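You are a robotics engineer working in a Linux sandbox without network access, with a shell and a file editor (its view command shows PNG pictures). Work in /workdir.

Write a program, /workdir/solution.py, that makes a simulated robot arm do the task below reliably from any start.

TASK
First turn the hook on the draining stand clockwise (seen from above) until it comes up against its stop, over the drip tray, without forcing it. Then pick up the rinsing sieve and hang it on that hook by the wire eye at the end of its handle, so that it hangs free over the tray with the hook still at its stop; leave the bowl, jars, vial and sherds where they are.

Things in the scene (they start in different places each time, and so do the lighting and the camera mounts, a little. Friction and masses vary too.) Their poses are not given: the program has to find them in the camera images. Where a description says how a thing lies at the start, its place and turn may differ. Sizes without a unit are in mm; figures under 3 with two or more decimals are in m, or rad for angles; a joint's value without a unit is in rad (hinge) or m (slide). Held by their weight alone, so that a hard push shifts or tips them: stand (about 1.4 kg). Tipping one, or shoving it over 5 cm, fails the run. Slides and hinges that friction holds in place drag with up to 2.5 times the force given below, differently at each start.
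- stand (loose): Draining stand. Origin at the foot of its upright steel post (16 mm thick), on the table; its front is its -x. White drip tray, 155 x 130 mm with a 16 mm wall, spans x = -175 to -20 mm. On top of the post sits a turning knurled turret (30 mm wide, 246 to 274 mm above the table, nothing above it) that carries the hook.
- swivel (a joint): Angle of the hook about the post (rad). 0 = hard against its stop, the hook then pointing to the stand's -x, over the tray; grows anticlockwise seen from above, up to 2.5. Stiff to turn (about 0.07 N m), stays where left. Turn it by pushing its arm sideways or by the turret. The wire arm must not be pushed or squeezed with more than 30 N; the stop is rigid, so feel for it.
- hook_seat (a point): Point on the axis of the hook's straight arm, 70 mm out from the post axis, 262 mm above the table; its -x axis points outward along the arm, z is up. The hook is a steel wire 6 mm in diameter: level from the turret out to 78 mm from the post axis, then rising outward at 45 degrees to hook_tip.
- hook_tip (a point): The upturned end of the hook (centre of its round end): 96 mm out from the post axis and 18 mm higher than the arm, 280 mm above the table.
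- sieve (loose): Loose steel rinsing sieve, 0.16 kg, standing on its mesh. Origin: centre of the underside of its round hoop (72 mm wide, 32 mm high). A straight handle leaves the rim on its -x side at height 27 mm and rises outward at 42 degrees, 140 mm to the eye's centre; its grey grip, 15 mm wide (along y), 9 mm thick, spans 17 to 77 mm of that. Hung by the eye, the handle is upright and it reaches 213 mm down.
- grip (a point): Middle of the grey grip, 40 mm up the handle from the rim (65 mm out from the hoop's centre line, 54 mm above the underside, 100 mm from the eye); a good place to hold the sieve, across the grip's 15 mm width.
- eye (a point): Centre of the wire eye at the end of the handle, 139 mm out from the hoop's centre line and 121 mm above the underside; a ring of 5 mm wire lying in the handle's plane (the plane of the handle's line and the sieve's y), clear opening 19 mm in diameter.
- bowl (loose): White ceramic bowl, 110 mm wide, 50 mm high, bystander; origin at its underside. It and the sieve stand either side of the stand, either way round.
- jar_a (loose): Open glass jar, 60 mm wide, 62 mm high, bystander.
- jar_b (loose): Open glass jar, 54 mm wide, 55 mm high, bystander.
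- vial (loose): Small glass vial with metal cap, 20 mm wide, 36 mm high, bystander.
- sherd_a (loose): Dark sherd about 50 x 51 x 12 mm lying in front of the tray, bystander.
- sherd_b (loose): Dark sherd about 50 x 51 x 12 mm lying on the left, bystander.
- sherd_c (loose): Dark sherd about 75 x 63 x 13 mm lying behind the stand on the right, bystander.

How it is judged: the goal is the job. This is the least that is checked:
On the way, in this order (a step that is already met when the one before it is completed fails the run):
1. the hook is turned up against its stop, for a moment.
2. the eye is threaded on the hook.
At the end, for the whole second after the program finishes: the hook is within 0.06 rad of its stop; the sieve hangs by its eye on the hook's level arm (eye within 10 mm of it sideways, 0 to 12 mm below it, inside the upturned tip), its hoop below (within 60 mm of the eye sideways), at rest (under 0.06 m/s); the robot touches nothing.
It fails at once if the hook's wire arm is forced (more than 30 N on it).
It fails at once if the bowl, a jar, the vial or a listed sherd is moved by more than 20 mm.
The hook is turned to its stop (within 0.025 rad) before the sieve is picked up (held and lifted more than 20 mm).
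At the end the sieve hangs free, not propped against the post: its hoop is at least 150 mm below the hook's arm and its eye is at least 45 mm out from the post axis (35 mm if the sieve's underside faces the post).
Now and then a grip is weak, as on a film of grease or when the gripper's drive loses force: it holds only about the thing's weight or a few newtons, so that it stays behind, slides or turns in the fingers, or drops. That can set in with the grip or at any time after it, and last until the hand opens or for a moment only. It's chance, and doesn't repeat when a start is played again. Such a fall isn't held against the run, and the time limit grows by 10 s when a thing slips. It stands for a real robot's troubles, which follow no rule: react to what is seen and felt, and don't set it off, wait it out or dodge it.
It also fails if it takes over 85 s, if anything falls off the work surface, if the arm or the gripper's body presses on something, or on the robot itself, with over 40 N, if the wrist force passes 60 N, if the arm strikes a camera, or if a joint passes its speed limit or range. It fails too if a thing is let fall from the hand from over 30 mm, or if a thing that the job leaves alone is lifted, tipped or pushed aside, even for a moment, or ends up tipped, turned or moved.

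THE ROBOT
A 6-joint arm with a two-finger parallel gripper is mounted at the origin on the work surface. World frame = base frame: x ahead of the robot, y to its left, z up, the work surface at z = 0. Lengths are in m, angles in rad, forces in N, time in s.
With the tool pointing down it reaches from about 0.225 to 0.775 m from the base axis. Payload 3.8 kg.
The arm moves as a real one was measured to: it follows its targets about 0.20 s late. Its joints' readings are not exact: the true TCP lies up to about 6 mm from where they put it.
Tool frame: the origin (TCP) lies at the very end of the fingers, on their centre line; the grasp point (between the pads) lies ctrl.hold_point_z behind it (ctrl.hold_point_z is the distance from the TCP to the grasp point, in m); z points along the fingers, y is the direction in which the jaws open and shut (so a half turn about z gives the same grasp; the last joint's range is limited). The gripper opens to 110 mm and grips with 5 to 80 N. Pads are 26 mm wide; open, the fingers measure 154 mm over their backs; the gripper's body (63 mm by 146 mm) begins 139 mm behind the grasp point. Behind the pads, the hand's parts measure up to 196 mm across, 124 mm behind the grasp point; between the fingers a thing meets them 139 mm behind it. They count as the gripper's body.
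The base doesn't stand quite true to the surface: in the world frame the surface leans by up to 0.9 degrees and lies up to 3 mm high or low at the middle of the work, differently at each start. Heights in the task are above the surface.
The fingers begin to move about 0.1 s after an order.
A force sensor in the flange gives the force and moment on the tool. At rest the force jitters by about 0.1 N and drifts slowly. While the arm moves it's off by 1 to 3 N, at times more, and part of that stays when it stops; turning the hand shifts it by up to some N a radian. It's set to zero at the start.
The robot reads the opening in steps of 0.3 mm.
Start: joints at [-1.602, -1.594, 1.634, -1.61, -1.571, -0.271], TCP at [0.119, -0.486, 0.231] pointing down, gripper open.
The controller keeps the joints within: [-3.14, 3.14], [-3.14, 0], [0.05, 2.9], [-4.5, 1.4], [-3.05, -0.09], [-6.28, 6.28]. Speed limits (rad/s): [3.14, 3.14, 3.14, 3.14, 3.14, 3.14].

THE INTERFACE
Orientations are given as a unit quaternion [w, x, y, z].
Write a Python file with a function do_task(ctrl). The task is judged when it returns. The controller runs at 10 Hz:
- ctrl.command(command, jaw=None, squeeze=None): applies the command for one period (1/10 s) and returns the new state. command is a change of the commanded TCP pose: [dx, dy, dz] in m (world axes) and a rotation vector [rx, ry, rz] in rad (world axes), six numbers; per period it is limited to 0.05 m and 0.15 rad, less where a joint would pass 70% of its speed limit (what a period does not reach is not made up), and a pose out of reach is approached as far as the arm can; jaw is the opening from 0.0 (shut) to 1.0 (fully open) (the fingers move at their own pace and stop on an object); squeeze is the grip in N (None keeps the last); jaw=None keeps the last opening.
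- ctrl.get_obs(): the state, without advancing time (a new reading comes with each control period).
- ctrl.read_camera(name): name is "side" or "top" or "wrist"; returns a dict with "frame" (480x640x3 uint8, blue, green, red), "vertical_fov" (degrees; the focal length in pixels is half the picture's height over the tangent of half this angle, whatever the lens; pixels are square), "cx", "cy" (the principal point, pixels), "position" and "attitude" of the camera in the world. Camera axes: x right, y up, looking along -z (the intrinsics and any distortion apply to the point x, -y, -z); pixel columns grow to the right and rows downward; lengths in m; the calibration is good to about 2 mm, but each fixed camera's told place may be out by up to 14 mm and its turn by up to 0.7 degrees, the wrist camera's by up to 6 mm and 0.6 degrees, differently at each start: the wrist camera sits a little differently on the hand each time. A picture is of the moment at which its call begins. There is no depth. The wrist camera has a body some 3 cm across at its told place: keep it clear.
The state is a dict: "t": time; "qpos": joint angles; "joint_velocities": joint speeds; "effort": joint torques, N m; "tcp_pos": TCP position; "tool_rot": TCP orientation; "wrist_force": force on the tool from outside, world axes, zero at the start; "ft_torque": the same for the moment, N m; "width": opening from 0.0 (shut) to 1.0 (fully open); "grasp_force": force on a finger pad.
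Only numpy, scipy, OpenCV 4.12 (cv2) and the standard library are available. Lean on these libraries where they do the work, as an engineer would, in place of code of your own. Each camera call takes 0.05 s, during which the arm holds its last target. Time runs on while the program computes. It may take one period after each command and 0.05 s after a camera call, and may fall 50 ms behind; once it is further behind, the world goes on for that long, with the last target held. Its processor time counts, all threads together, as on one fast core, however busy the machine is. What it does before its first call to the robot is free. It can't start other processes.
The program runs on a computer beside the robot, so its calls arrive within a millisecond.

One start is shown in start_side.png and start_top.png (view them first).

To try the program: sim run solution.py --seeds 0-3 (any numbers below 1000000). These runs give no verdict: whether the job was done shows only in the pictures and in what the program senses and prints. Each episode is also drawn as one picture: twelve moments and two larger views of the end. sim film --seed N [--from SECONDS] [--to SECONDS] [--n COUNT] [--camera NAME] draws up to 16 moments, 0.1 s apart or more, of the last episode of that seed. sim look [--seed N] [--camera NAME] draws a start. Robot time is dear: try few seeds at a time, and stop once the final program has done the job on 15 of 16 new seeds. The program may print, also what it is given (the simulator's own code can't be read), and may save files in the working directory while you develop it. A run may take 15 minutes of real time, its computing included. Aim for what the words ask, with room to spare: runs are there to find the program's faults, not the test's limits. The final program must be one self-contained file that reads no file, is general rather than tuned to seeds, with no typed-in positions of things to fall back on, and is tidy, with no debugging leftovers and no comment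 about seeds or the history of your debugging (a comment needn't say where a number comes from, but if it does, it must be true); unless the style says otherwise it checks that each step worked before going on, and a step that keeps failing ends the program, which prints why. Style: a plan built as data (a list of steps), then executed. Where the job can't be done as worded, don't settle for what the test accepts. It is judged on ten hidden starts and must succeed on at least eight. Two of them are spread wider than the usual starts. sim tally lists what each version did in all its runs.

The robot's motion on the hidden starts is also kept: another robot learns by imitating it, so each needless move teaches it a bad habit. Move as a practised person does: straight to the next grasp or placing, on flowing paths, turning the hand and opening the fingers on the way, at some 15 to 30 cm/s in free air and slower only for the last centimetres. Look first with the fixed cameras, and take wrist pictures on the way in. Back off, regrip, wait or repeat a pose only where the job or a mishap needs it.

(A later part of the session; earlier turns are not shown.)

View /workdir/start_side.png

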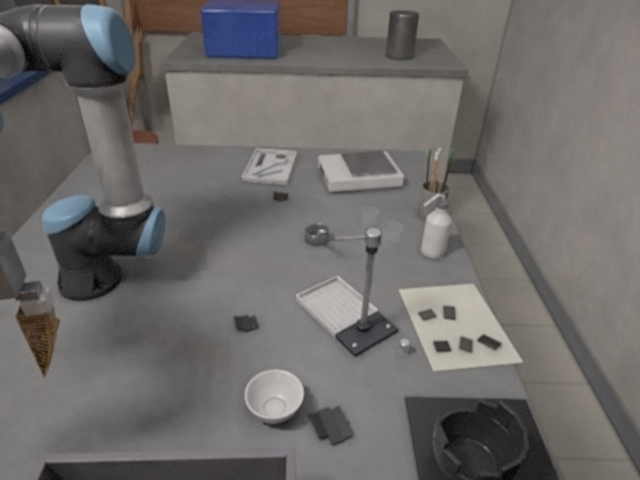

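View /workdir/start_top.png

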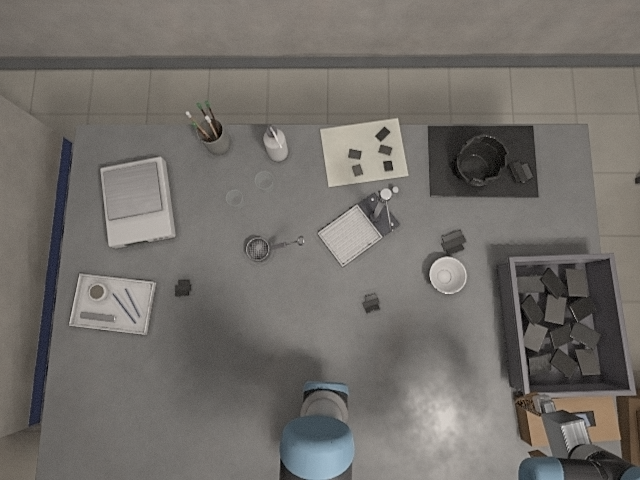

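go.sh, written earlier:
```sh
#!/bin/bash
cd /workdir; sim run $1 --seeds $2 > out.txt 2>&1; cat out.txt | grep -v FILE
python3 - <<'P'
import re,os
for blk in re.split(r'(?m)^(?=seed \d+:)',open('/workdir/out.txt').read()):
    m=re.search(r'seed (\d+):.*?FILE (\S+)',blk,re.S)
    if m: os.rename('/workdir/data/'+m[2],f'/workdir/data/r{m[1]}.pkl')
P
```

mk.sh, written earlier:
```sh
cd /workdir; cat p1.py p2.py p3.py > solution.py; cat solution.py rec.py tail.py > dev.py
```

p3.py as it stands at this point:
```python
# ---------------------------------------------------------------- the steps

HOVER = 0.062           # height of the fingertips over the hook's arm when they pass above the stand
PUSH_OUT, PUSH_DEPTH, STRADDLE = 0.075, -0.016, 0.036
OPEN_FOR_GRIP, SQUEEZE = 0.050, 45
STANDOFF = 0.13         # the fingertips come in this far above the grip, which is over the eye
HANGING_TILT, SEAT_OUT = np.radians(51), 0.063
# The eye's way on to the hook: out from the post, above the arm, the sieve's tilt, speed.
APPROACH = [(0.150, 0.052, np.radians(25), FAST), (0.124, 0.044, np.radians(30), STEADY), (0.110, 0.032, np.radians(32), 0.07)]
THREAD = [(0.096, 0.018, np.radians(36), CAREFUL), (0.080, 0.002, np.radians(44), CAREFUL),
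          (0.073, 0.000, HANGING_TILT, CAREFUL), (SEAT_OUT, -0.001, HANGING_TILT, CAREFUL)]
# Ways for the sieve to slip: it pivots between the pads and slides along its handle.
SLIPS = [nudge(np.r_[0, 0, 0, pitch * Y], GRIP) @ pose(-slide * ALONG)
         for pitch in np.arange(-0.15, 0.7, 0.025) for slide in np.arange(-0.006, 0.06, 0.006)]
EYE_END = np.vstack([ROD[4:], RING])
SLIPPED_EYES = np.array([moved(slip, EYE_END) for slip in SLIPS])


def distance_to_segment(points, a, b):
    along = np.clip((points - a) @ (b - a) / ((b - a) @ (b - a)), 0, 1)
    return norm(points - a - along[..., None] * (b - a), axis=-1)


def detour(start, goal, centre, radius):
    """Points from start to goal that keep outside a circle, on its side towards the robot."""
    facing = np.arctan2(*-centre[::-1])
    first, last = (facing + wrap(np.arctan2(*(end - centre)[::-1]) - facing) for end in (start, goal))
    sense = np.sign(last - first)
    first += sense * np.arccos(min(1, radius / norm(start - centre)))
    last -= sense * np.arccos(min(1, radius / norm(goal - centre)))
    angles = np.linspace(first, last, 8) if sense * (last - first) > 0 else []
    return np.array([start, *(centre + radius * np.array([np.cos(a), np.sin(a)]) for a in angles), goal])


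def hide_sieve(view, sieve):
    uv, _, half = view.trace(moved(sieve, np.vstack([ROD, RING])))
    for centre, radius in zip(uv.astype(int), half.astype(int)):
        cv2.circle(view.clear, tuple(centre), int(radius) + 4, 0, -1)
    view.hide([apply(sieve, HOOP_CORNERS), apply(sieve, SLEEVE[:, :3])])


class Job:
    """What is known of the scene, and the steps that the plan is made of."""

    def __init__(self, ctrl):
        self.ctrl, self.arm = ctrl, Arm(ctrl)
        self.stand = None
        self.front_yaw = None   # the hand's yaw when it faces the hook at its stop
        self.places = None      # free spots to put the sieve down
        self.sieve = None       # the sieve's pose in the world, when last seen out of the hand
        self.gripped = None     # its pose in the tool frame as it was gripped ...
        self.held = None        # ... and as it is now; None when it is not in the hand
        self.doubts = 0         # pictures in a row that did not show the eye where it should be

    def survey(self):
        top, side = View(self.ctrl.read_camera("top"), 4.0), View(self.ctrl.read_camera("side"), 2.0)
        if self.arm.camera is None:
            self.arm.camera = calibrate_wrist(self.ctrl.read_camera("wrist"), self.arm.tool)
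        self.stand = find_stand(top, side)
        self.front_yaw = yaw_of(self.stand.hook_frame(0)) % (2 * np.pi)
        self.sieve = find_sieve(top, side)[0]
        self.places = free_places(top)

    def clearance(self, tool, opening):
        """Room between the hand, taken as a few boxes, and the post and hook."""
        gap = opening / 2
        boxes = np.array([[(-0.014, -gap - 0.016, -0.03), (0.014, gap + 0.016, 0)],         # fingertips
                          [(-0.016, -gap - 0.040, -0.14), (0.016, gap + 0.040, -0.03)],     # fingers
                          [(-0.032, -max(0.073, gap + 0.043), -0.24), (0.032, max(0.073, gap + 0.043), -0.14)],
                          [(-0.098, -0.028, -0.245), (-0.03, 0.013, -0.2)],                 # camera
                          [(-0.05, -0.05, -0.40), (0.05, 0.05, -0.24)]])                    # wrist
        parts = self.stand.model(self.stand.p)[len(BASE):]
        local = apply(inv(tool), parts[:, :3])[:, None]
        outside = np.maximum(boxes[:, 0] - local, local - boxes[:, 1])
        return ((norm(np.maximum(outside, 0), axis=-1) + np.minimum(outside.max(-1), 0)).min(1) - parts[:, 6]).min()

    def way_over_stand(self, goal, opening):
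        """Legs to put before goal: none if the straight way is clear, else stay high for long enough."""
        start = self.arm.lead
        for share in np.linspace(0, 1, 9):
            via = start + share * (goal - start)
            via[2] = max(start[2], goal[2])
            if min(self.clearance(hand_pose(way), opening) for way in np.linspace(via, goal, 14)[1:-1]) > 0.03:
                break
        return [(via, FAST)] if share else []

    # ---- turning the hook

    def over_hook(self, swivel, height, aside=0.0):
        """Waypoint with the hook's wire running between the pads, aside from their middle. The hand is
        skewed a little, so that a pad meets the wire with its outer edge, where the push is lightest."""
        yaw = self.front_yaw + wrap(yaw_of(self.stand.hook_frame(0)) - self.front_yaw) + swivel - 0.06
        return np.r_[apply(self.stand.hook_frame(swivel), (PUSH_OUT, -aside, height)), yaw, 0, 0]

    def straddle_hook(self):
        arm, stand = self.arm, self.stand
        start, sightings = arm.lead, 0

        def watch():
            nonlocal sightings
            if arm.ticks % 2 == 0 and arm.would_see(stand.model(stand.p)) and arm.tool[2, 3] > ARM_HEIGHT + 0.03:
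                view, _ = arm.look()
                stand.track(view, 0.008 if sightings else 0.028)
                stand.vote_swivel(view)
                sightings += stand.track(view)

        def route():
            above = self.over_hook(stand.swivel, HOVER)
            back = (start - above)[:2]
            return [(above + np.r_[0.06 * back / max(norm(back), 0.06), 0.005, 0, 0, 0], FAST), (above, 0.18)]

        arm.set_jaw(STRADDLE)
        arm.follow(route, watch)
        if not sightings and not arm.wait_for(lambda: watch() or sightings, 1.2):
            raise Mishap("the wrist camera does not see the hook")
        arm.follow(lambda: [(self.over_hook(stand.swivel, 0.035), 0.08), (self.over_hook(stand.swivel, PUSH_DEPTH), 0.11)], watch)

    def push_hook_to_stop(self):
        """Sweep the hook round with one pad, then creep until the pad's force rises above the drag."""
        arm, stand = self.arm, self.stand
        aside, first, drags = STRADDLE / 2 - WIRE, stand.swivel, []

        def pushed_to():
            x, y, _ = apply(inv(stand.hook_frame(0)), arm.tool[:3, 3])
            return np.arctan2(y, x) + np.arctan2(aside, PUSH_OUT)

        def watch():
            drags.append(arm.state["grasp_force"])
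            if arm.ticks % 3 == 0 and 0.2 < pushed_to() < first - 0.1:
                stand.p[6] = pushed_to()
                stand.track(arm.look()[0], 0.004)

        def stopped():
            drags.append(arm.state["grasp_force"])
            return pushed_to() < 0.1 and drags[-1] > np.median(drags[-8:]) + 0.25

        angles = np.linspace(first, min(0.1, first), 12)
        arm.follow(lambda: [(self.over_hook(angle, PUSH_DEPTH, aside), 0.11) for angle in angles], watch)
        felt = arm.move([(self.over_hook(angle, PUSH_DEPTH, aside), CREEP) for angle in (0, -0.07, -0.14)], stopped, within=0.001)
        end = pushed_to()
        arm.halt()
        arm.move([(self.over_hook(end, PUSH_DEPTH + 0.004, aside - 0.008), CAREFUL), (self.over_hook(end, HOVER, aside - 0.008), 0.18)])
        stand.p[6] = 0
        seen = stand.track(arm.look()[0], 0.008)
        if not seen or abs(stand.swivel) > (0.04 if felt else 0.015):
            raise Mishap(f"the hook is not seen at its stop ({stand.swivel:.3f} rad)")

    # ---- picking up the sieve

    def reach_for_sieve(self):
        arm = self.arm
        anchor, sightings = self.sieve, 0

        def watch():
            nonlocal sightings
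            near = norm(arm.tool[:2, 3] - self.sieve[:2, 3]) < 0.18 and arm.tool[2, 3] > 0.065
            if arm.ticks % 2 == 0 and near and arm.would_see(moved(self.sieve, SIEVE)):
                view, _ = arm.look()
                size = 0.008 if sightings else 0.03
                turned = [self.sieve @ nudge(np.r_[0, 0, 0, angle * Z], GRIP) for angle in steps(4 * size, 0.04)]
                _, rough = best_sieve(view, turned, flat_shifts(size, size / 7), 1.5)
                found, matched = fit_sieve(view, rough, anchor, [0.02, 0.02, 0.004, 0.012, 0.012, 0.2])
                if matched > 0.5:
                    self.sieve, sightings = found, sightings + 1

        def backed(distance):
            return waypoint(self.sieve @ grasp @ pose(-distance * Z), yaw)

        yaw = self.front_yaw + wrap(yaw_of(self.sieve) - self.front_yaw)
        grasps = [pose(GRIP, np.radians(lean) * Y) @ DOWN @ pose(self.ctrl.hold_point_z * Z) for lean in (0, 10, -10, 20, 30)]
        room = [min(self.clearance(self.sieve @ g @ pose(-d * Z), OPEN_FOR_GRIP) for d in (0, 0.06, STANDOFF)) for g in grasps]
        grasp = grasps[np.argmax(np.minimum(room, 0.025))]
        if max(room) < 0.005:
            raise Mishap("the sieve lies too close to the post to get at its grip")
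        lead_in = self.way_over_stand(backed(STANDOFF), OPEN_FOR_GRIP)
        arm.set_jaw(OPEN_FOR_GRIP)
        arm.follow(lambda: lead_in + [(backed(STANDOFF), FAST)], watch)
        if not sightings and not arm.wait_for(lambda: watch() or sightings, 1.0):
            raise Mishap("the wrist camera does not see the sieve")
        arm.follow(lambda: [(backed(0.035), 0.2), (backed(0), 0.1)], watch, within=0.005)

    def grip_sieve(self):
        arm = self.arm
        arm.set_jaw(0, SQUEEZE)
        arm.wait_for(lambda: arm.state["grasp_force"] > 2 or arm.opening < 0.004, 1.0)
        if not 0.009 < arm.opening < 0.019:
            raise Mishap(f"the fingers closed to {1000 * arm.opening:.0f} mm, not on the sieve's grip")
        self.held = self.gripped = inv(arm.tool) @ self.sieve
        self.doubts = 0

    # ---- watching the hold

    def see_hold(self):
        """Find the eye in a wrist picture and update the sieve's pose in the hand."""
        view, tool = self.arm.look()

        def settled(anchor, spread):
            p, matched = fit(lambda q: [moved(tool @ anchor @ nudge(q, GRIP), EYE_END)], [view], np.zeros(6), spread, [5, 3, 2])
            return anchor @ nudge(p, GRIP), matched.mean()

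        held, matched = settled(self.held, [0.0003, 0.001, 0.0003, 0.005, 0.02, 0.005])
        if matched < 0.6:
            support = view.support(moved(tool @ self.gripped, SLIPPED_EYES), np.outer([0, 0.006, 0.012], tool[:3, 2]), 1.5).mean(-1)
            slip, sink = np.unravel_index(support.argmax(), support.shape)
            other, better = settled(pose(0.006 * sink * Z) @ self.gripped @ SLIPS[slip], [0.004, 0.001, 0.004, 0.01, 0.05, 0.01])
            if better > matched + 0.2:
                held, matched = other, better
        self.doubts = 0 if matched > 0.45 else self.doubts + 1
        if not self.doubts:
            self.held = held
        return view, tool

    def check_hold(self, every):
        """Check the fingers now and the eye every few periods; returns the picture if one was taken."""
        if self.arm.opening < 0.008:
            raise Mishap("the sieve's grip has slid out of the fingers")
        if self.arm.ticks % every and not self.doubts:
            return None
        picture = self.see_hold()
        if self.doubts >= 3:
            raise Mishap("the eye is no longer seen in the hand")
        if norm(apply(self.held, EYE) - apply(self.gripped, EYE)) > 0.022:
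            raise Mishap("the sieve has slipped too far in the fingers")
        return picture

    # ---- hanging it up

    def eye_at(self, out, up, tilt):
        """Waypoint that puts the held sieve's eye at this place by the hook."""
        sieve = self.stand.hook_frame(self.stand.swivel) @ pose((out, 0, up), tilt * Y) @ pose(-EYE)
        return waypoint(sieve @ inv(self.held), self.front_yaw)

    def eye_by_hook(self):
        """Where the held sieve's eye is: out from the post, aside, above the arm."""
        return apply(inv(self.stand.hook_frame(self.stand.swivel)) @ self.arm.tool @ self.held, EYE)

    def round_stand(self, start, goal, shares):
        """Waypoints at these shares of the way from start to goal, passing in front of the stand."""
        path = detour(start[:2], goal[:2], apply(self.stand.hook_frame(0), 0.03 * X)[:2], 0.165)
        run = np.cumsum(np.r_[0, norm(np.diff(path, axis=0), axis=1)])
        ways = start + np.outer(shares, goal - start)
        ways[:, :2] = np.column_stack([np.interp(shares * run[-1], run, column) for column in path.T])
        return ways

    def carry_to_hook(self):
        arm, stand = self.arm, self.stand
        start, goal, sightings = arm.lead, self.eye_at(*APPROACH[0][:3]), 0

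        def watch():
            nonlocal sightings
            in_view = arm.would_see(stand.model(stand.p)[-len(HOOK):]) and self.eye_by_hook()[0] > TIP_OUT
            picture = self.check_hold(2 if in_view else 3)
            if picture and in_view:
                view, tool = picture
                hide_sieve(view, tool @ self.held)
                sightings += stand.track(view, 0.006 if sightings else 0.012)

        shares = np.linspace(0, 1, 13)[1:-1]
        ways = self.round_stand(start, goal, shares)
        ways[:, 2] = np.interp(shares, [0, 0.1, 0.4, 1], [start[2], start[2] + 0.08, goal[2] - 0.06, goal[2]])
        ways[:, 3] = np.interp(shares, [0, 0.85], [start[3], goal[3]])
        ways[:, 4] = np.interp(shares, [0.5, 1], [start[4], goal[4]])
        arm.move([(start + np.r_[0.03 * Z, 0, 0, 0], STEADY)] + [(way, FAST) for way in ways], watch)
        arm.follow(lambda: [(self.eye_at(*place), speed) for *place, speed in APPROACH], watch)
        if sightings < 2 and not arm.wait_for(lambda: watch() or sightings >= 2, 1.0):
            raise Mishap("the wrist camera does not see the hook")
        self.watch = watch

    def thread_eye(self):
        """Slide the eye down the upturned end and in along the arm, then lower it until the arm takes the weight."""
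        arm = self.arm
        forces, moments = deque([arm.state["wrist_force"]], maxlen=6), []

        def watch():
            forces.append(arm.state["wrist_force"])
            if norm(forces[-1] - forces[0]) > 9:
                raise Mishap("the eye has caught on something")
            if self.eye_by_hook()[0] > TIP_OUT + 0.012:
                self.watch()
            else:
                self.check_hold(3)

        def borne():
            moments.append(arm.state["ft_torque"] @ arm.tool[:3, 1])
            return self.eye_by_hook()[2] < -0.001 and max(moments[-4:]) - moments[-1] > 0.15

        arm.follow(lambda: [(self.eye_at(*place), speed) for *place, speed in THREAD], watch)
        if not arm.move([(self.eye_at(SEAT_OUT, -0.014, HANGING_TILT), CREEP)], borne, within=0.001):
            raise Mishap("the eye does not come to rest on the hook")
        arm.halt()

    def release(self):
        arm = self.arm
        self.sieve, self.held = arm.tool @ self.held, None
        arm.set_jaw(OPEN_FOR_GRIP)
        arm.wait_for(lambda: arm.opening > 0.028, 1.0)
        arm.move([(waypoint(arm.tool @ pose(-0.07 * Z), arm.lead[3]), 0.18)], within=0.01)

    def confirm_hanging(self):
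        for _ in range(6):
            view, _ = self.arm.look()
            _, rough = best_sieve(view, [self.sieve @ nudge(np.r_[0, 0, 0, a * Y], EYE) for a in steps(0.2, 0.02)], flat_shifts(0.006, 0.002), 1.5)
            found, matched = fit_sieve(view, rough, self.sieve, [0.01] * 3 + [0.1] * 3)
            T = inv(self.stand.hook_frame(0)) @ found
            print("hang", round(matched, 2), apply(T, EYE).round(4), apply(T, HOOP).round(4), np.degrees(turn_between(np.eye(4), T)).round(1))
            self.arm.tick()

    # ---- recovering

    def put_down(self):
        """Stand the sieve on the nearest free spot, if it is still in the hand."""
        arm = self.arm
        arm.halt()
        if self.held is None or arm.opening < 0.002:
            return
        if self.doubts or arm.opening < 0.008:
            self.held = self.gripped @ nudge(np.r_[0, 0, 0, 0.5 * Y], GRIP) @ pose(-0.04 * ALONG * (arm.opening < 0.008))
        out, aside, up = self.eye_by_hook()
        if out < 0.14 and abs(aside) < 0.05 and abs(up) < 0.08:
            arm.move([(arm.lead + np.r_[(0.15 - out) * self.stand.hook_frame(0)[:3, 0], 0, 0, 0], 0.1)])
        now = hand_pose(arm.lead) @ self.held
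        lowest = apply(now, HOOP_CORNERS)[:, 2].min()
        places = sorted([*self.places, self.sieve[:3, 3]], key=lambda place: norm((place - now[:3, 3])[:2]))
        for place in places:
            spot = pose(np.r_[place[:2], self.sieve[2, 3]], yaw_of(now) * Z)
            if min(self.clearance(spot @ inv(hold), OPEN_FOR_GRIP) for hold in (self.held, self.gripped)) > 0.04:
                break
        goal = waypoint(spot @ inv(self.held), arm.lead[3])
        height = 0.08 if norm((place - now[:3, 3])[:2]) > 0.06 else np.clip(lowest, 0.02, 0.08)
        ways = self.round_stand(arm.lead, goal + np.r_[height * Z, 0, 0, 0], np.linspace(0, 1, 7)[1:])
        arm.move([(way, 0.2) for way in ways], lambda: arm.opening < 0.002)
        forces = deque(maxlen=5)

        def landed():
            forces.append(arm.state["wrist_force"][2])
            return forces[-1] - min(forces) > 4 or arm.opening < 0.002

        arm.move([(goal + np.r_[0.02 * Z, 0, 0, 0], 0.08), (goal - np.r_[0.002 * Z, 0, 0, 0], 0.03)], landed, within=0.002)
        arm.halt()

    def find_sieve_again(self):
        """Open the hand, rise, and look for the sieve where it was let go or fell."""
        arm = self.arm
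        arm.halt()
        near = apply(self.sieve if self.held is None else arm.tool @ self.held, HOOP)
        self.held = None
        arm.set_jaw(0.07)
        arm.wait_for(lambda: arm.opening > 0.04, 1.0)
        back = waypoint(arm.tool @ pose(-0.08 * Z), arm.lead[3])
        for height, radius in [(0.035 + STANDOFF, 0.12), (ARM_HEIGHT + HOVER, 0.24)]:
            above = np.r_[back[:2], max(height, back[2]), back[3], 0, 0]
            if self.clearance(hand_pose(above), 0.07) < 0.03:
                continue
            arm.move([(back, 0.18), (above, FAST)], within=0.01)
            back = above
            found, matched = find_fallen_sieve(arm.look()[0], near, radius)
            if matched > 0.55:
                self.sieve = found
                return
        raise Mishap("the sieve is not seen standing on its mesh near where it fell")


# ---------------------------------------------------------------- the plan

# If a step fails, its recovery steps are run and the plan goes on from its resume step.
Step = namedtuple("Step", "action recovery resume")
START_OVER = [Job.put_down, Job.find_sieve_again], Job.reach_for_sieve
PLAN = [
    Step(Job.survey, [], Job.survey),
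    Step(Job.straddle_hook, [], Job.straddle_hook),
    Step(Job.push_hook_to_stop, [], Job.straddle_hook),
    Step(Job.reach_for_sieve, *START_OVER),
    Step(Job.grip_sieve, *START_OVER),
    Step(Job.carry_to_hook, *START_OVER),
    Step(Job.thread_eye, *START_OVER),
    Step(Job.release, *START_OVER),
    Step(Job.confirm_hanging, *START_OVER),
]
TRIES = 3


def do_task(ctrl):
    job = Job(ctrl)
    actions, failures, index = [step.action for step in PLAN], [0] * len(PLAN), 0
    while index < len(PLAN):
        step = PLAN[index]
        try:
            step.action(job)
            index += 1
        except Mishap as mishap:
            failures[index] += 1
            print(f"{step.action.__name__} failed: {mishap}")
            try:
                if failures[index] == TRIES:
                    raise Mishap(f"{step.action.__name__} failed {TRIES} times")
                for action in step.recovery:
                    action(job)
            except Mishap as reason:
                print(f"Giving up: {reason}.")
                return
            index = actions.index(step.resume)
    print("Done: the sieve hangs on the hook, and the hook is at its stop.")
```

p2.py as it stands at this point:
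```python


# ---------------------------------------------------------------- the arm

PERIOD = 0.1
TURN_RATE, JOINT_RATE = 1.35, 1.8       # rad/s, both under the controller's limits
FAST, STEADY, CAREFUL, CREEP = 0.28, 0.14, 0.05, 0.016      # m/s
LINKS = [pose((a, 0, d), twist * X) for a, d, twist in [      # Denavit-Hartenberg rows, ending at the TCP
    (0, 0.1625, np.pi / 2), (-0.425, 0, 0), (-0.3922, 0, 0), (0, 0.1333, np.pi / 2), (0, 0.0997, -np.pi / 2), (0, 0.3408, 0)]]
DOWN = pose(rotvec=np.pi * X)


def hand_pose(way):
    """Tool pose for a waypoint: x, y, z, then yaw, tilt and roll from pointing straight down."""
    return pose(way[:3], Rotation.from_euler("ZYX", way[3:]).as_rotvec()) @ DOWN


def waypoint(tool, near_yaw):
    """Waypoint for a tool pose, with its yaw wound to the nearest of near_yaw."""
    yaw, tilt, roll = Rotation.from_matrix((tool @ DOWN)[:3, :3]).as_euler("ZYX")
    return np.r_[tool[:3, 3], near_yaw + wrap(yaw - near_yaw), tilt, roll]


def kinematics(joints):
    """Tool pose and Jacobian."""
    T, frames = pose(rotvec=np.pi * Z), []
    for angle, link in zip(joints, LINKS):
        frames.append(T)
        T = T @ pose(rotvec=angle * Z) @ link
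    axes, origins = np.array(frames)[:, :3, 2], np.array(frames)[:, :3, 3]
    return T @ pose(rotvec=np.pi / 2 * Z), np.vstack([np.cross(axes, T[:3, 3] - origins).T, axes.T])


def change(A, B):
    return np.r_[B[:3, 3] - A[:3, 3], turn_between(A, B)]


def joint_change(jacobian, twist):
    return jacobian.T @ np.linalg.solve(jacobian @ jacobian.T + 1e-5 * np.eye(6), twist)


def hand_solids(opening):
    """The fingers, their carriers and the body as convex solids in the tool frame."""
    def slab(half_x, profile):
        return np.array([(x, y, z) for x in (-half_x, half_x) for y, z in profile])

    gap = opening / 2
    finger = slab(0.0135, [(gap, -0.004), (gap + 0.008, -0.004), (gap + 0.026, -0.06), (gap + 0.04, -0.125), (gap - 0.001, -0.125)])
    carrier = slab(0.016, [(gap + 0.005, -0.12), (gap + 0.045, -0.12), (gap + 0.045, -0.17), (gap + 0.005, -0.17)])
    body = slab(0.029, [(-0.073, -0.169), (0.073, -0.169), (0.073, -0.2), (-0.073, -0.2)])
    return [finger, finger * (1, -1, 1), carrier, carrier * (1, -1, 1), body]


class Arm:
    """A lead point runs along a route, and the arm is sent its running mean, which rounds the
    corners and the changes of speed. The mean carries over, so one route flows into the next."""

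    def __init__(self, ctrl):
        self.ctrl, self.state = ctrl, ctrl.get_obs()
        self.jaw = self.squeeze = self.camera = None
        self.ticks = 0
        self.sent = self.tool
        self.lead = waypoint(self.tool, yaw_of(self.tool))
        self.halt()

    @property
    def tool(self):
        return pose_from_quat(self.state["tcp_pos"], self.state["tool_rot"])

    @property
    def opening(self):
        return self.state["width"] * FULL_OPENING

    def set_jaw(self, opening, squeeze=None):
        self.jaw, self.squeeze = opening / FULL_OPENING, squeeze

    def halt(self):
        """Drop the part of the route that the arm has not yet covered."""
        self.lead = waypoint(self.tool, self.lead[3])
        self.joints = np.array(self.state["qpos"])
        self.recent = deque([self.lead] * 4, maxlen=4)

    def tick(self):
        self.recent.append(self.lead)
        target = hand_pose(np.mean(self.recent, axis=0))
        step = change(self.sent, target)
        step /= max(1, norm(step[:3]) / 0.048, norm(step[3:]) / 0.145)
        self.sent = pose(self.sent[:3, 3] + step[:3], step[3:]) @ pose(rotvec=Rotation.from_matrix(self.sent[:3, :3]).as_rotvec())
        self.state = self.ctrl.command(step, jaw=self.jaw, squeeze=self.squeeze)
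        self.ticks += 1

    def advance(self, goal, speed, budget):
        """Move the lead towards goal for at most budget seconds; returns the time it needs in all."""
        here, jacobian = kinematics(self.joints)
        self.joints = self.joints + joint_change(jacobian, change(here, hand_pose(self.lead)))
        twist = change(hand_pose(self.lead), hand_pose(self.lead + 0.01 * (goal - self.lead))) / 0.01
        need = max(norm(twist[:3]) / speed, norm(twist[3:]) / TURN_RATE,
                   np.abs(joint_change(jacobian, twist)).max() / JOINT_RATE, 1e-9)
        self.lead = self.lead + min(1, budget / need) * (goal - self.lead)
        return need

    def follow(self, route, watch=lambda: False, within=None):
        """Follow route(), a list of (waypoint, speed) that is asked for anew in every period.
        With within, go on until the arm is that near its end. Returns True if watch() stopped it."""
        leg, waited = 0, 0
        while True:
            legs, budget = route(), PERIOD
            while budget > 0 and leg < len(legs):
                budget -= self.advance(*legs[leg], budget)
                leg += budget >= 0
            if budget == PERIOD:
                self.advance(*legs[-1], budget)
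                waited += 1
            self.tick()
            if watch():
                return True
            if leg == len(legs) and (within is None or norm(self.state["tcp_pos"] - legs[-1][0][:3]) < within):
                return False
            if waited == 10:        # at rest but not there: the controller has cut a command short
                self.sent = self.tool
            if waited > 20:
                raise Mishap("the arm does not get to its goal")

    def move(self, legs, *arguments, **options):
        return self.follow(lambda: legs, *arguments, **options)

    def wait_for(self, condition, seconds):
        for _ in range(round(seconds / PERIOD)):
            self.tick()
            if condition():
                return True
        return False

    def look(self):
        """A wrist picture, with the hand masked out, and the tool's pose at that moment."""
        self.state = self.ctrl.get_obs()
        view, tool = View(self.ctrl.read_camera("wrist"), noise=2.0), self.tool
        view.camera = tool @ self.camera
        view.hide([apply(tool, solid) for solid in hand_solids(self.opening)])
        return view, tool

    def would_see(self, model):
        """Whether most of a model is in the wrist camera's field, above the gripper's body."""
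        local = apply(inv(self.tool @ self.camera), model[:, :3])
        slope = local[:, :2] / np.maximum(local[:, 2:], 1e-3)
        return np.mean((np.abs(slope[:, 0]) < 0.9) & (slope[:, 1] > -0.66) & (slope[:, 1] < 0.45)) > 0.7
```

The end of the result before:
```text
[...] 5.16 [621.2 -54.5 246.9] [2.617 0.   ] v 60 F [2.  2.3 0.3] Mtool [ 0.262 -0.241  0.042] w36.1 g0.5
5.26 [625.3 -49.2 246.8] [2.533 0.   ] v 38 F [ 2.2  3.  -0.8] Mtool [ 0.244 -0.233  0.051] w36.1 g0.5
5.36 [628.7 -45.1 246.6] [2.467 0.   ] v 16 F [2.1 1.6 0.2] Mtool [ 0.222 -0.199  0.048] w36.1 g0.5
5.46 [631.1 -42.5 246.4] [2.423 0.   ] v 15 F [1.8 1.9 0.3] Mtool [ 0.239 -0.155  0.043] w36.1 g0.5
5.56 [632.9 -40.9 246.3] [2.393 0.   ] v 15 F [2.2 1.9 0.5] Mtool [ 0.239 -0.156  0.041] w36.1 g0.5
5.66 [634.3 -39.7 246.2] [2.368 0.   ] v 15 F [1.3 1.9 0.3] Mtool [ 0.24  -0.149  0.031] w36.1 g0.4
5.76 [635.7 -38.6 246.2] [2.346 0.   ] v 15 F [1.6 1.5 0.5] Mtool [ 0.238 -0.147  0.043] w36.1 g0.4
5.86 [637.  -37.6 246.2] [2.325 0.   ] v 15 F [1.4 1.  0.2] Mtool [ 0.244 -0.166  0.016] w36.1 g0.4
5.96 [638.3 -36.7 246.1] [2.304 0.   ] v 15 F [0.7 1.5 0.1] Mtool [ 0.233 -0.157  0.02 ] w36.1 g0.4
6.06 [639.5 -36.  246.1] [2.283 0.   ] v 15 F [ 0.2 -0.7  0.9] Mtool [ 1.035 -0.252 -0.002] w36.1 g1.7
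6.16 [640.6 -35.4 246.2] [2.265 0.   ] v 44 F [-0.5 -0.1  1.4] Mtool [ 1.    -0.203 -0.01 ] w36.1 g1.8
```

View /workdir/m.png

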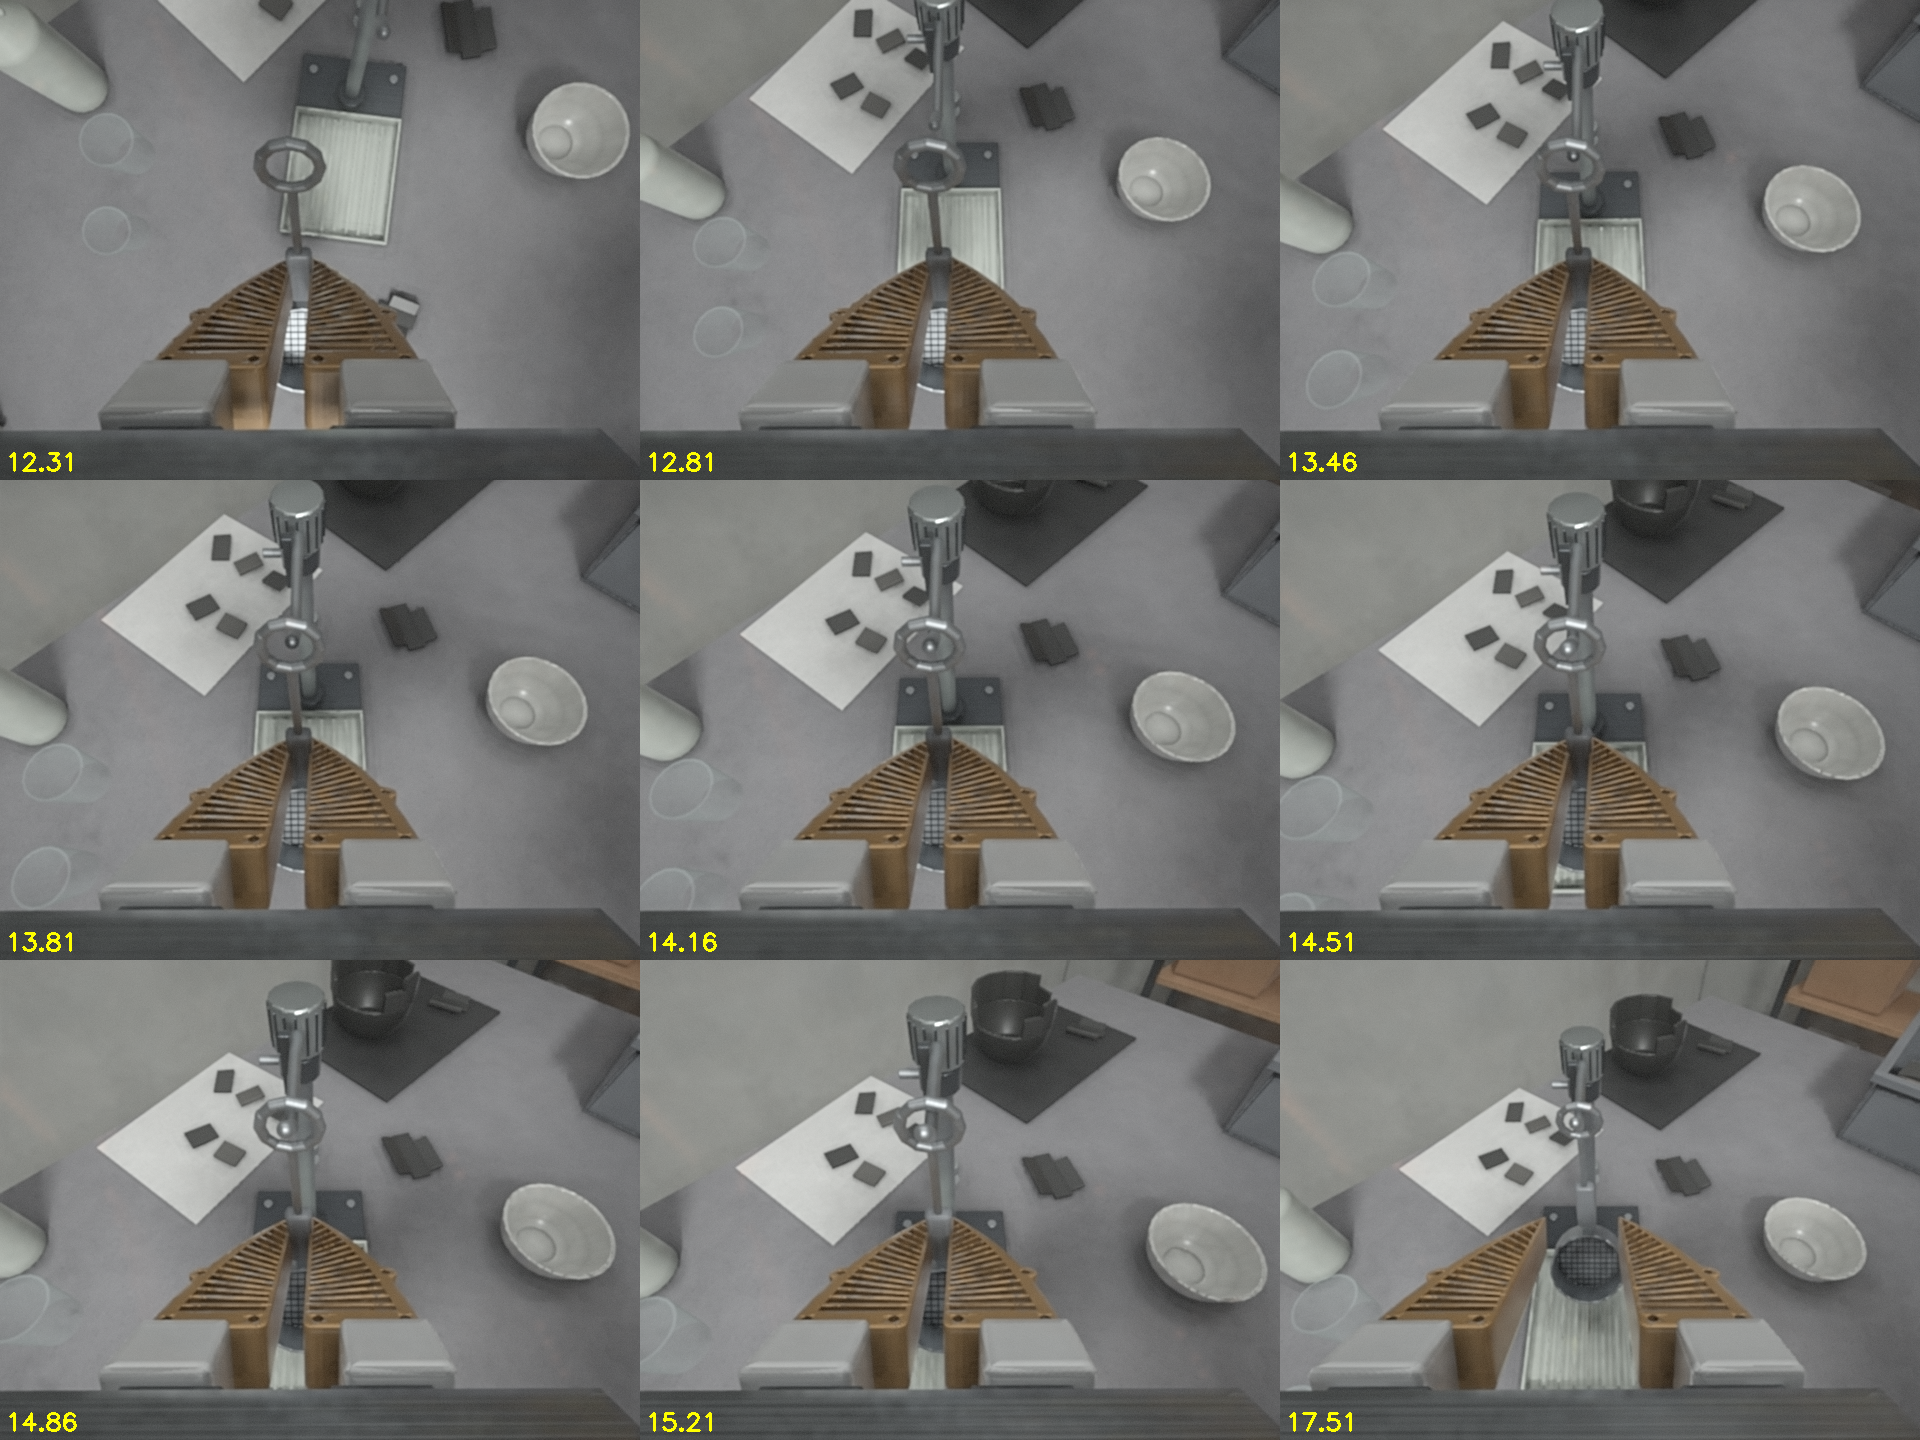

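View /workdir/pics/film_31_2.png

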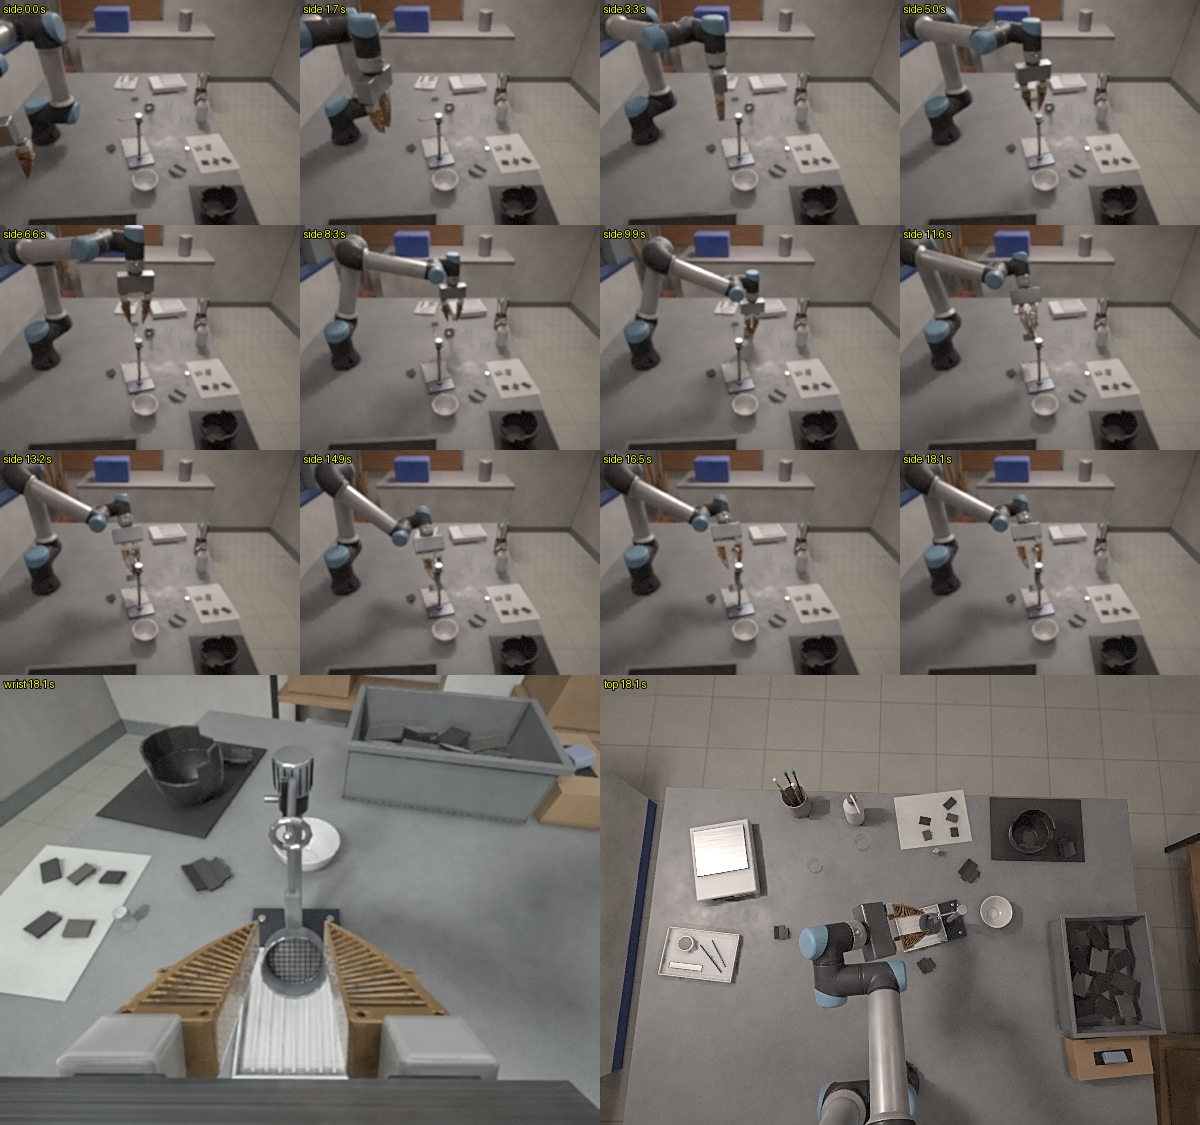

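```bash
cd /workdir; python3 - <<'E'
s=open('p3.py').read()
def rep(a,b):
    global s
    assert a in s,a
    s=s.replace(a,b)
def between(a,b,new):
    global s
    i=s.index(a); j=s.index(b,i); s=s[:i]+new+s[j:]
rep("""THREAD = [(0.096, 0.018, np.radians(36), CAREFUL), (0.080, 0.002, np.radians(44), CAREFUL),
          (0.073, 0.000, HANGING_TILT, CAREFUL), (SEAT_OUT, -0.001, HANGING_TILT, CAREFUL)]""",
"""THREAD = [(0.096, 0.017, np.radians(36), 0.06), (0.080, 0.000, np.radians(44), 0.06),
          (0.073, -0.002, HANGING_TILT, 0.06), (SEAT_OUT, -0.005, HANGING_TILT, 0.04)]""")
rep("HANGING_TILT, SEAT_OUT = np.radians(51)","HANGING_TILT, SEAT_OUT = np.radians(50.5)")
rep("np.median(drags[-8:]) + 0.25","np.median(drags[-8:]) + 0.2")
rep("min(0.1, first), 12)","min(0.08, first), 12)")
rep("""        self.doubts = 0         #""","""        self.sightings = 0      # wrist pictures of the hook since the sieve was gripped
        self.doubts = 0         #""")
rep("""        self.doubts = 0

""","""        self.doubts = self.sightings = 0

""")
rep("""        yaw = self.front_yaw + wrap(yaw_of(self.sieve) - self.front_yaw)
""","""        near_yaw = np.clip(arm.lead[3], self.front_yaw - 0.5, self.front_yaw + 0.5)     # keeps the last joint in range
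        yaw = near_yaw + wrap(yaw_of(self.sieve) - near_yaw)
""")
between("    def check_hold(","    # ---- hanging it up",'''    def watch_hold(self):
        """Check the fingers in every period and the eye in every few; track the hook while it is in view."""
        arm, stand = self.arm, self.stand
        hook_in_view = arm.would_see(stand.model(stand.p)[-len(HOOK):]) and self.eye_by_hook()[0] > TIP_OUT + 0.012
        if arm.ticks % (2 if hook_in_view else 3) == 0 or self.doubts:
            view, tool = self.see_hold()
            if hook_in_view:
                hide_sieve(view, tool @ self.held)
                self.sightings += stand.track(view, 0.006 if self.sightings else 0.012)
        if self.eye_on_hook():
            return
        if arm.opening < SLEEVE_HELD:
            raise Mishap("the sieve's grip has slid out of the fingers")
        if self.doubts >= 3:
            raise Mishap("the eye is no longer seen in the hand")
        if norm(apply(self.held, EYE) - apply(self.gripped, EYE)) > 0.022:
            raise Mishap("the sieve has slipped too far in the fingers")

''')
rep("OPEN_FOR_GRIP, SQUEEZE = 0.050, 45\n","OPEN_FOR_GRIP, SQUEEZE = 0.050, 45\nSLEEVE_HELD, EMPTY = 0.008, 0.002       # openings under which the grey grip, or everything, is out of the fingers\n")
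rep("    def round_stand(",'''    def eye_on_hook(self):
        out, aside, up = self.eye_by_hook()
        return 0.02 < out < TIP_OUT - 0.004 and np.hypot(aside, up - max(0, out - ELBOW_OUT)) < 0.015

    def round_stand(''')
between("    def carry_to_hook(","    def release(",'''    def carry_to_hook(self):
        arm = self.arm
        start, goal = arm.lead, self.eye_at(*APPROACH[0][:3])
        shares = np.linspace(0, 1, 13)[1:-1]
        ways = self.round_stand(start, goal, shares)
        ways[:, 2] = np.interp(shares, [0, 0.1, 0.4, 1], [start[2], start[2] + 0.08, goal[2] - 0.06, goal[2]])
        ways[:, 3] = np.interp(shares, [0, 0.85], [start[3], goal[3]])
        ways[:, 4] = np.interp(shares, [0.5, 1], [start[4], goal[4]])
        arm.move([(start + np.r_[0.03 * Z, 0, 0, 0], STEADY)] + [(way, FAST) for way in ways], self.watch_hold)
        arm.follow(lambda: [(self.eye_at(*place), speed) for *place, speed in APPROACH], self.watch_hold)
        if not self.sightings and not arm.wait_for(lambda: self.watch_hold() or self.sightings, 1.0):
            raise Mishap("the wrist camera does not see the hook")

    def thread_eye(self):
        """Slide the eye down the upturned end and in along the arm, then lower it until the arm takes the weight."""
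        arm = self.arm
        forces, moments = deque(maxlen=6), deque(maxlen=4)

        def watch():
            forces.append(arm.state["wrist_force"])
            if norm(forces[-1] - forces[0]) > 9:
                raise Mishap("the eye has caught on something")
            self.watch_hold()

        def borne():
            moments.append(arm.state["ft_torque"] @ arm.tool[:3, 1])
            return arm.opening < SLEEVE_HELD or (self.eye_by_hook()[2] < -0.004 and max(moments) - moments[-1] > 0.15)

        arm.follow(lambda: [(self.eye_at(*place), speed) for *place, speed in THREAD], watch)
        felt = arm.move([(self.eye_at(SEAT_OUT, -0.014, HANGING_TILT), 0.009)], borne, within=0.001)
        arm.halt()
        if not felt and not self.doubts and norm(apply(self.held, EYE) - apply(self.gripped, EYE)) < 0.003:
            raise Mishap("the eye does not come to rest on the hook")

''')
between("    def confirm_hanging(","    # ---- recovering",'''    def confirm_hanging(self):
        """See that the sieve hangs on the level arm with the hook at its stop, and that it has stopped swinging."""
        arm, stand = self.arm, self.stand
        hanging = stand.hook_frame(0) @ pose((SEAT_OUT, 0, -0.008), HANGING_TILT * Y) @ pose(-EYE)
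        swings = [hanging @ nudge(np.r_[0, 0, 0, hanging[:3, :3].T @ turn], EYE) for turn in flat_shifts(0.2, 0.04)]
        hoops, misses = deque(maxlen=3), 0
        for _ in range(100):
            view, _ = arm.look()
            _, rough = best_sieve(view, swings, np.outer(steps(0.016, 0.004), stand.hook_frame(0)[:3, 0]), 1.5)
            found, matched = fit_sieve(view, rough, rough, [0.005] * 3 + [0.1] * 3)
            out, aside, up = apply(inv(stand.hook_frame(0)) @ found, EYE)
            if matched > 0.4 and 0.045 < out < 0.085 and abs(aside) < 0.01 and -0.02 < up < 0.004:
                hoops.append(apply(found, HOOP))
                misses = 0
            else:
                hoops.clear()
                misses += 1
            if misses == 6:
                raise Mishap("the sieve is not seen hanging on the hook")
            if len(hoops) == 3 and norm(np.ptp(hoops, axis=0)) < 0.004:
                break
            arm.tick()
        hide_sieve(view, found)
        if stand.track(view) and stand.swivel > 0.06:
            raise Mishap("the hook has come away from its stop")

''')
rep("""        if self.held is None or arm.opening < 0.002:
            return
        if self.doubts or arm.opening < 0.008:
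            self.held = self.gripped @ nudge(np.r_[0, 0, 0, 0.5 * Y], GRIP) @ pose(-0.04 * ALONG * (arm.opening < 0.008))
        out, aside, up = self.eye_by_hook()
        if out < 0.14""","""        if self.held is None or arm.opening < EMPTY:
            return
        if self.eye_on_hook():
            out = self.eye_by_hook()[0]
            arm.move([(self.eye_at(*place), CAREFUL) for *place, _ in (APPROACH + THREAD)[::-1] if place[0] > out])
        if self.doubts or arm.opening < SLEEVE_HELD:
            self.held = self.gripped @ nudge(np.r_[0, 0, 0, 0.5 * Y], GRIP) @ pose(-0.04 * ALONG * (arm.opening < SLEEVE_HELD))
        out, aside, up = apply(inv(self.stand.hook_frame(0)) @ hand_pose(arm.lead) @ self.held, EYE)
        if out < 0.14""")
rep("if out < 0.14 and","if 0 < out < 0.14 and")
s=s.replace("arm.opening < 0.002","arm.opening < EMPTY")
open('p3.py','w').write(s)
E
sed -i 's/FAST, STEADY, CAREFUL, CREEP = 0.28, 0.14, 0.05, 0.016/FAST, STEADY, CAREFUL, CREEP = 0.28, 0.14, 0.05, 0.014/' p2.py
sh mk.sh; ./go.sh dev.py 3-10 | grep -v drawn
```

```text
seed 3: ran (17.85 s, 0.3 s of it while the program computed)
  peaks (forces smoothed over 0.04 s; joint_speed as a share of its limit): {'wrist_N': 5.73, 'joint_speed': 0.43}
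  printed:
     0.0-0.0 survey 
     0.0-3.73 straddle_hook [  -8.2   -2.5   -0.8   13.8   -5.     7.6 1010. ]
     3.73-6.22 push_hook_to_stop [-8.2 -0.1  1.7 13.9 -7.2  4.1  7.9]
     6.22-9.28 reach_for_sieve [ 572.9 -328.8   -0.9] [-0.01 -0.    1.  ]
     9.28-9.57 grip_sieve  eye in hand [-74.3  -0.  -85.4] w12.3
     9.57-12.68 carry_to_hook [-6.9  2.6  0.8  4.5 -0.7  1.7 23.9] eye in hand [-74.1  -0.  -85.3] w12.3
     12.68-15.12 thread_eye [63.8  0.  -5.8] eye in hand [-74.1  -0.2 -85.1] w12.3
     15.12-16.12 release 
     16.12-16.43 confirm_hanging 
    Done: the sieve hangs on the hook, and the hook is at its stop.
     grip forces [0, 45]
seed 4: ran (19.91 s, 0.26 s of it while the program computed)
  peaks (forces smoothed over 0.04 s; joint_speed as a share of its limit): {'wrist_N': 4.99, 'joint_speed': 0.48}
  printed:
     0.0-0.0 survey 
     0.0-4.09 straddle_hook [   5.6    6.5    4.2   -6.8   -4.9   14.7 1620.7]
     4.09-7.24 push_hook_to_stop [ 5.3 10.9  5.2 -3.8 -0.9 14.  -9.2]
     7.24-10.59 reach_for_sieve [ 589.8 -302.3    3.4] [-0.01  0.    1.  ]
     10.59-10.89 grip_sieve  eye in hand [-74.3  -0.  -85.4] w12.3
     10.89-14.74 carry_to_hook [  4.2  12.9   5.  -10.3  -0.   10.9 -15. ] eye in hand [-65.1   0.6 -99. ] w10.8
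     14.74-17.19 thread_eye [63.9  0.1 -5.6] eye in hand [-65.6   0.5 -98.6] w10.8
     17.19-18.19 release 
     18.19-18.49 confirm_hanging 
    Done: the sieve hangs on the hook, and the hook is at its stop.
     grip forces [0, 45]
seed 5: ran (19.34 s, 0.29 s of it while the program computed)
  peaks (forces smoothed over 0.04 s; joint_speed as a share of its limit): {'wrist_N': 3.42, 'joint_speed': 0.44}
  printed:
     0.0-0.0 survey 
     0.0-3.99 straddle_hook [  3.7   0.5   1.9   4.   11.1  26.2 969.1]
     3.99-6.49 push_hook_to_stop [ 4.1  3.   2.5  9.  10.7 27.4 -1. ]
     6.49-9.94 reach_for_sieve [ 397.8 -422.9   -4.3] [-0.01 -0.    1.  ]
     9.94-10.24 grip_sieve  eye in hand [-74.3  -0.  -85.5] w12.3
     10.24-14.04 carry_to_hook [ 0.9  4.5  2.   4.6  6.5 27.8 -3.1] eye in hand [-74.5  -0.1 -85.2] w12.3
     14.04-16.64 thread_eye [63.2 -0.  -7.4] eye in hand [-74.4  -0.2 -85.3] w12.3
     16.64-17.64 release 
     17.64-17.94 confirm_hanging 
    Done: the sieve hangs on the hook, and the hook is at its stop.
     grip forces [0, 45]
seed 6: ran (17.49 s, 0.29 s of it while the program computed)
  peaks (forces smoothed over 0.04 s; joint_speed as a share of its limit): {'wrist_N': 4.15, 'joint_speed': 0.48}
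  printed:
     0.0-0.0 survey 
     0.0-3.57 straddle_hook [   1.1    1.1    5.4   -6.2    2.    -4.1 2083.6]
     3.57-7.07 push_hook_to_stop [ 0.1  5.4  5.5 -6.6  1.4 -4.8 -5.3]
     7.07-9.82 reach_for_sieve [446.8 354.5   5.3] [ 0. -0.  1.]
     9.82-10.12 grip_sieve  eye in hand [-74.3   0.  -85.6] w12.3
     10.12-12.12 carry_to_hook [ -0.4   7.2   5.3 -11.8   4.4  -6.3  -9.6] eye in hand [-74.1   0.5 -86.2] w12.3
     12.12-14.77 thread_eye [63.1 -0.  -7.4] eye in hand [-74.    0.6 -86.5] w12.3
     14.77-15.77 release 
     15.77-16.07 confirm_hanging 
    Done: the sieve hangs on the hook, and the hook is at its stop.
     grip forces [0, 45]
seed 7: ran (20.15 s, 0.3 s of it while the program computed)
  peaks (forces smoothed over 0.04 s; joint_speed as a share of its limit): {'wrist_N': 3.9, 'joint_speed': 0.45}
  printed:
     0.0-0.0 survey 
     0.0-3.72 straddle_hook [   1.6   -0.5    3.1    7.7    3.4  -24.  1257.3]
     3.72-6.42 push_hook_to_stop [  1.4   2.3   3.6   9.5   6.4 -26.    4.8]
     6.42-10.57 reach_for_sieve [590.4 230.3   4.6] [-0. -0.  1.]
     10.57-10.87 grip_sieve  eye in hand [-74.3   0.  -85.5] w12.3
     10.87-14.57 carry_to_hook [  0.8   4.3   3.1   3.2   6.9 -28.7   7.6] eye in hand [-74.1   0.6 -86.4] w12.3
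     14.57-17.42 thread_eye [63.  -0.  -9.1] eye in hand [-74.4   0.5 -86.3] w12.3
     17.42-18.42 release 
     18.42-18.72 confirm_hanging 
    Done: the sieve hangs on the hook, and the hook is at its stop.
     grip forces [0, 45]
seed 8: ran (19.15 s, 0.25 s of it while the program computed)
  peaks (forces smoothed over 0.04 s; joint_speed as a share of its limit): {'wrist_N': 4.28, 'joint_speed': 0.46}
  printed:
     0.0-0.0 survey 
     0.0-3.75 straddle_hook [  -4.7   -0.9    2.6   -6.4   -5.1   13.7 1941.4]
     3.75-7.1 push_hook_to_stop [-5.7  3.5  2.9 -7.5 -1.4 12.6 -2.6]
     7.1-10.2 reach_for_sieve [ 569.9 -283.7    0.5] [-0.  0.  1.]
     10.2-10.5 grip_sieve  eye in hand [-74.3   0.  -85.6] w12.3
     10.5-13.7 carry_to_hook [ -5.5   4.8   1.7 -10.5   0.2  13.2 -12.4] eye in hand [-74.    0.5 -86.4] w12.3
     13.7-16.45 thread_eye [63.  -0.  -8.1] eye in hand [-74.2   0.7 -86.5] w12.3
     16.45-17.45 release 
     17.45-17.75 confirm_hanging 
    Done: the sieve hangs on the hook, and the hook is at its stop.
     grip forces [0, 45]
seed 9: ran (18.19 s, 0.29 s of it while the program computed)
  peaks (forces smoothed over 0.04 s; joint_speed as a share of its limit): {'wrist_N': 3.19, 'joint_speed': 0.45}
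  printed:
     0.0-0.0 survey 
     0.0-3.83 straddle_hook [  -2.1  -15.8    1.3  -11.4   -1.4   17.2 1760.1]
     3.83-6.98 push_hook_to_stop [ -2.8 -12.1   3.3  -9.7  -1.5  15.1  -2.6]
     6.98-9.98 reach_for_sieve [555.7 109.3   0.6] [0. 0. 1.]
     9.98-10.28 grip_sieve  eye in hand [-74.3  -0.  -85.4] w12.3
     10.28-12.83 carry_to_hook [ -2.  -11.7   2.6 -11.2   4.2  15.5 -42.7] eye in hand [-74.3  -0.1 -85.7] w12.3
     12.83-15.48 thread_eye [63.   0.  -7.4] eye in hand [-74.5  -0.1 -85.6] w12.3
     15.48-16.48 release 
     16.48-16.78 confirm_hanging 
    Done: the sieve hangs on the hook, and the hook is at its stop.
     grip forces [0, 45]
seed 10: ran (20.0 s, 0.3 s of it while the program computed)
  peaks (forces smoothed over 0.04 s; joint_speed as a share of its limit): {'wrist_N': 4.57, 'joint_speed': 0.57}
  printed:
     0.0-0.0 survey 
     0.0-3.92 straddle_hook [   5.5   -0.4    1.3  -11.7    5.8   12.1 1518.9]
     3.92-6.97 push_hook_to_stop [ 5.5  3.3  3.  -8.4  8.6 16.8 -3.3]
     6.97-10.43 reach_for_sieve [ 412.9 -426.3    3.3] [0.01 0.01 1.  ]
     10.43-10.72 grip_sieve  eye in hand [-74.3  -0.  -85.5] w12.3
     10.72-14.53 carry_to_hook [  4.    5.1   4.6 -13.4   7.2  14.   -7.5] eye in hand [-74.6   0.9 -85.7] w12.3
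     14.53-17.27 thread_eye [63.2  0.  -8.4] eye in hand [-74.4   0.9 -86.1] w12.3
     17.27-18.27 release 
     18.27-18.57 confirm_hanging 
    Done: the sieve hangs on the hook, and the hook is at its stop.
     grip forces [0, 45]
8 run
```

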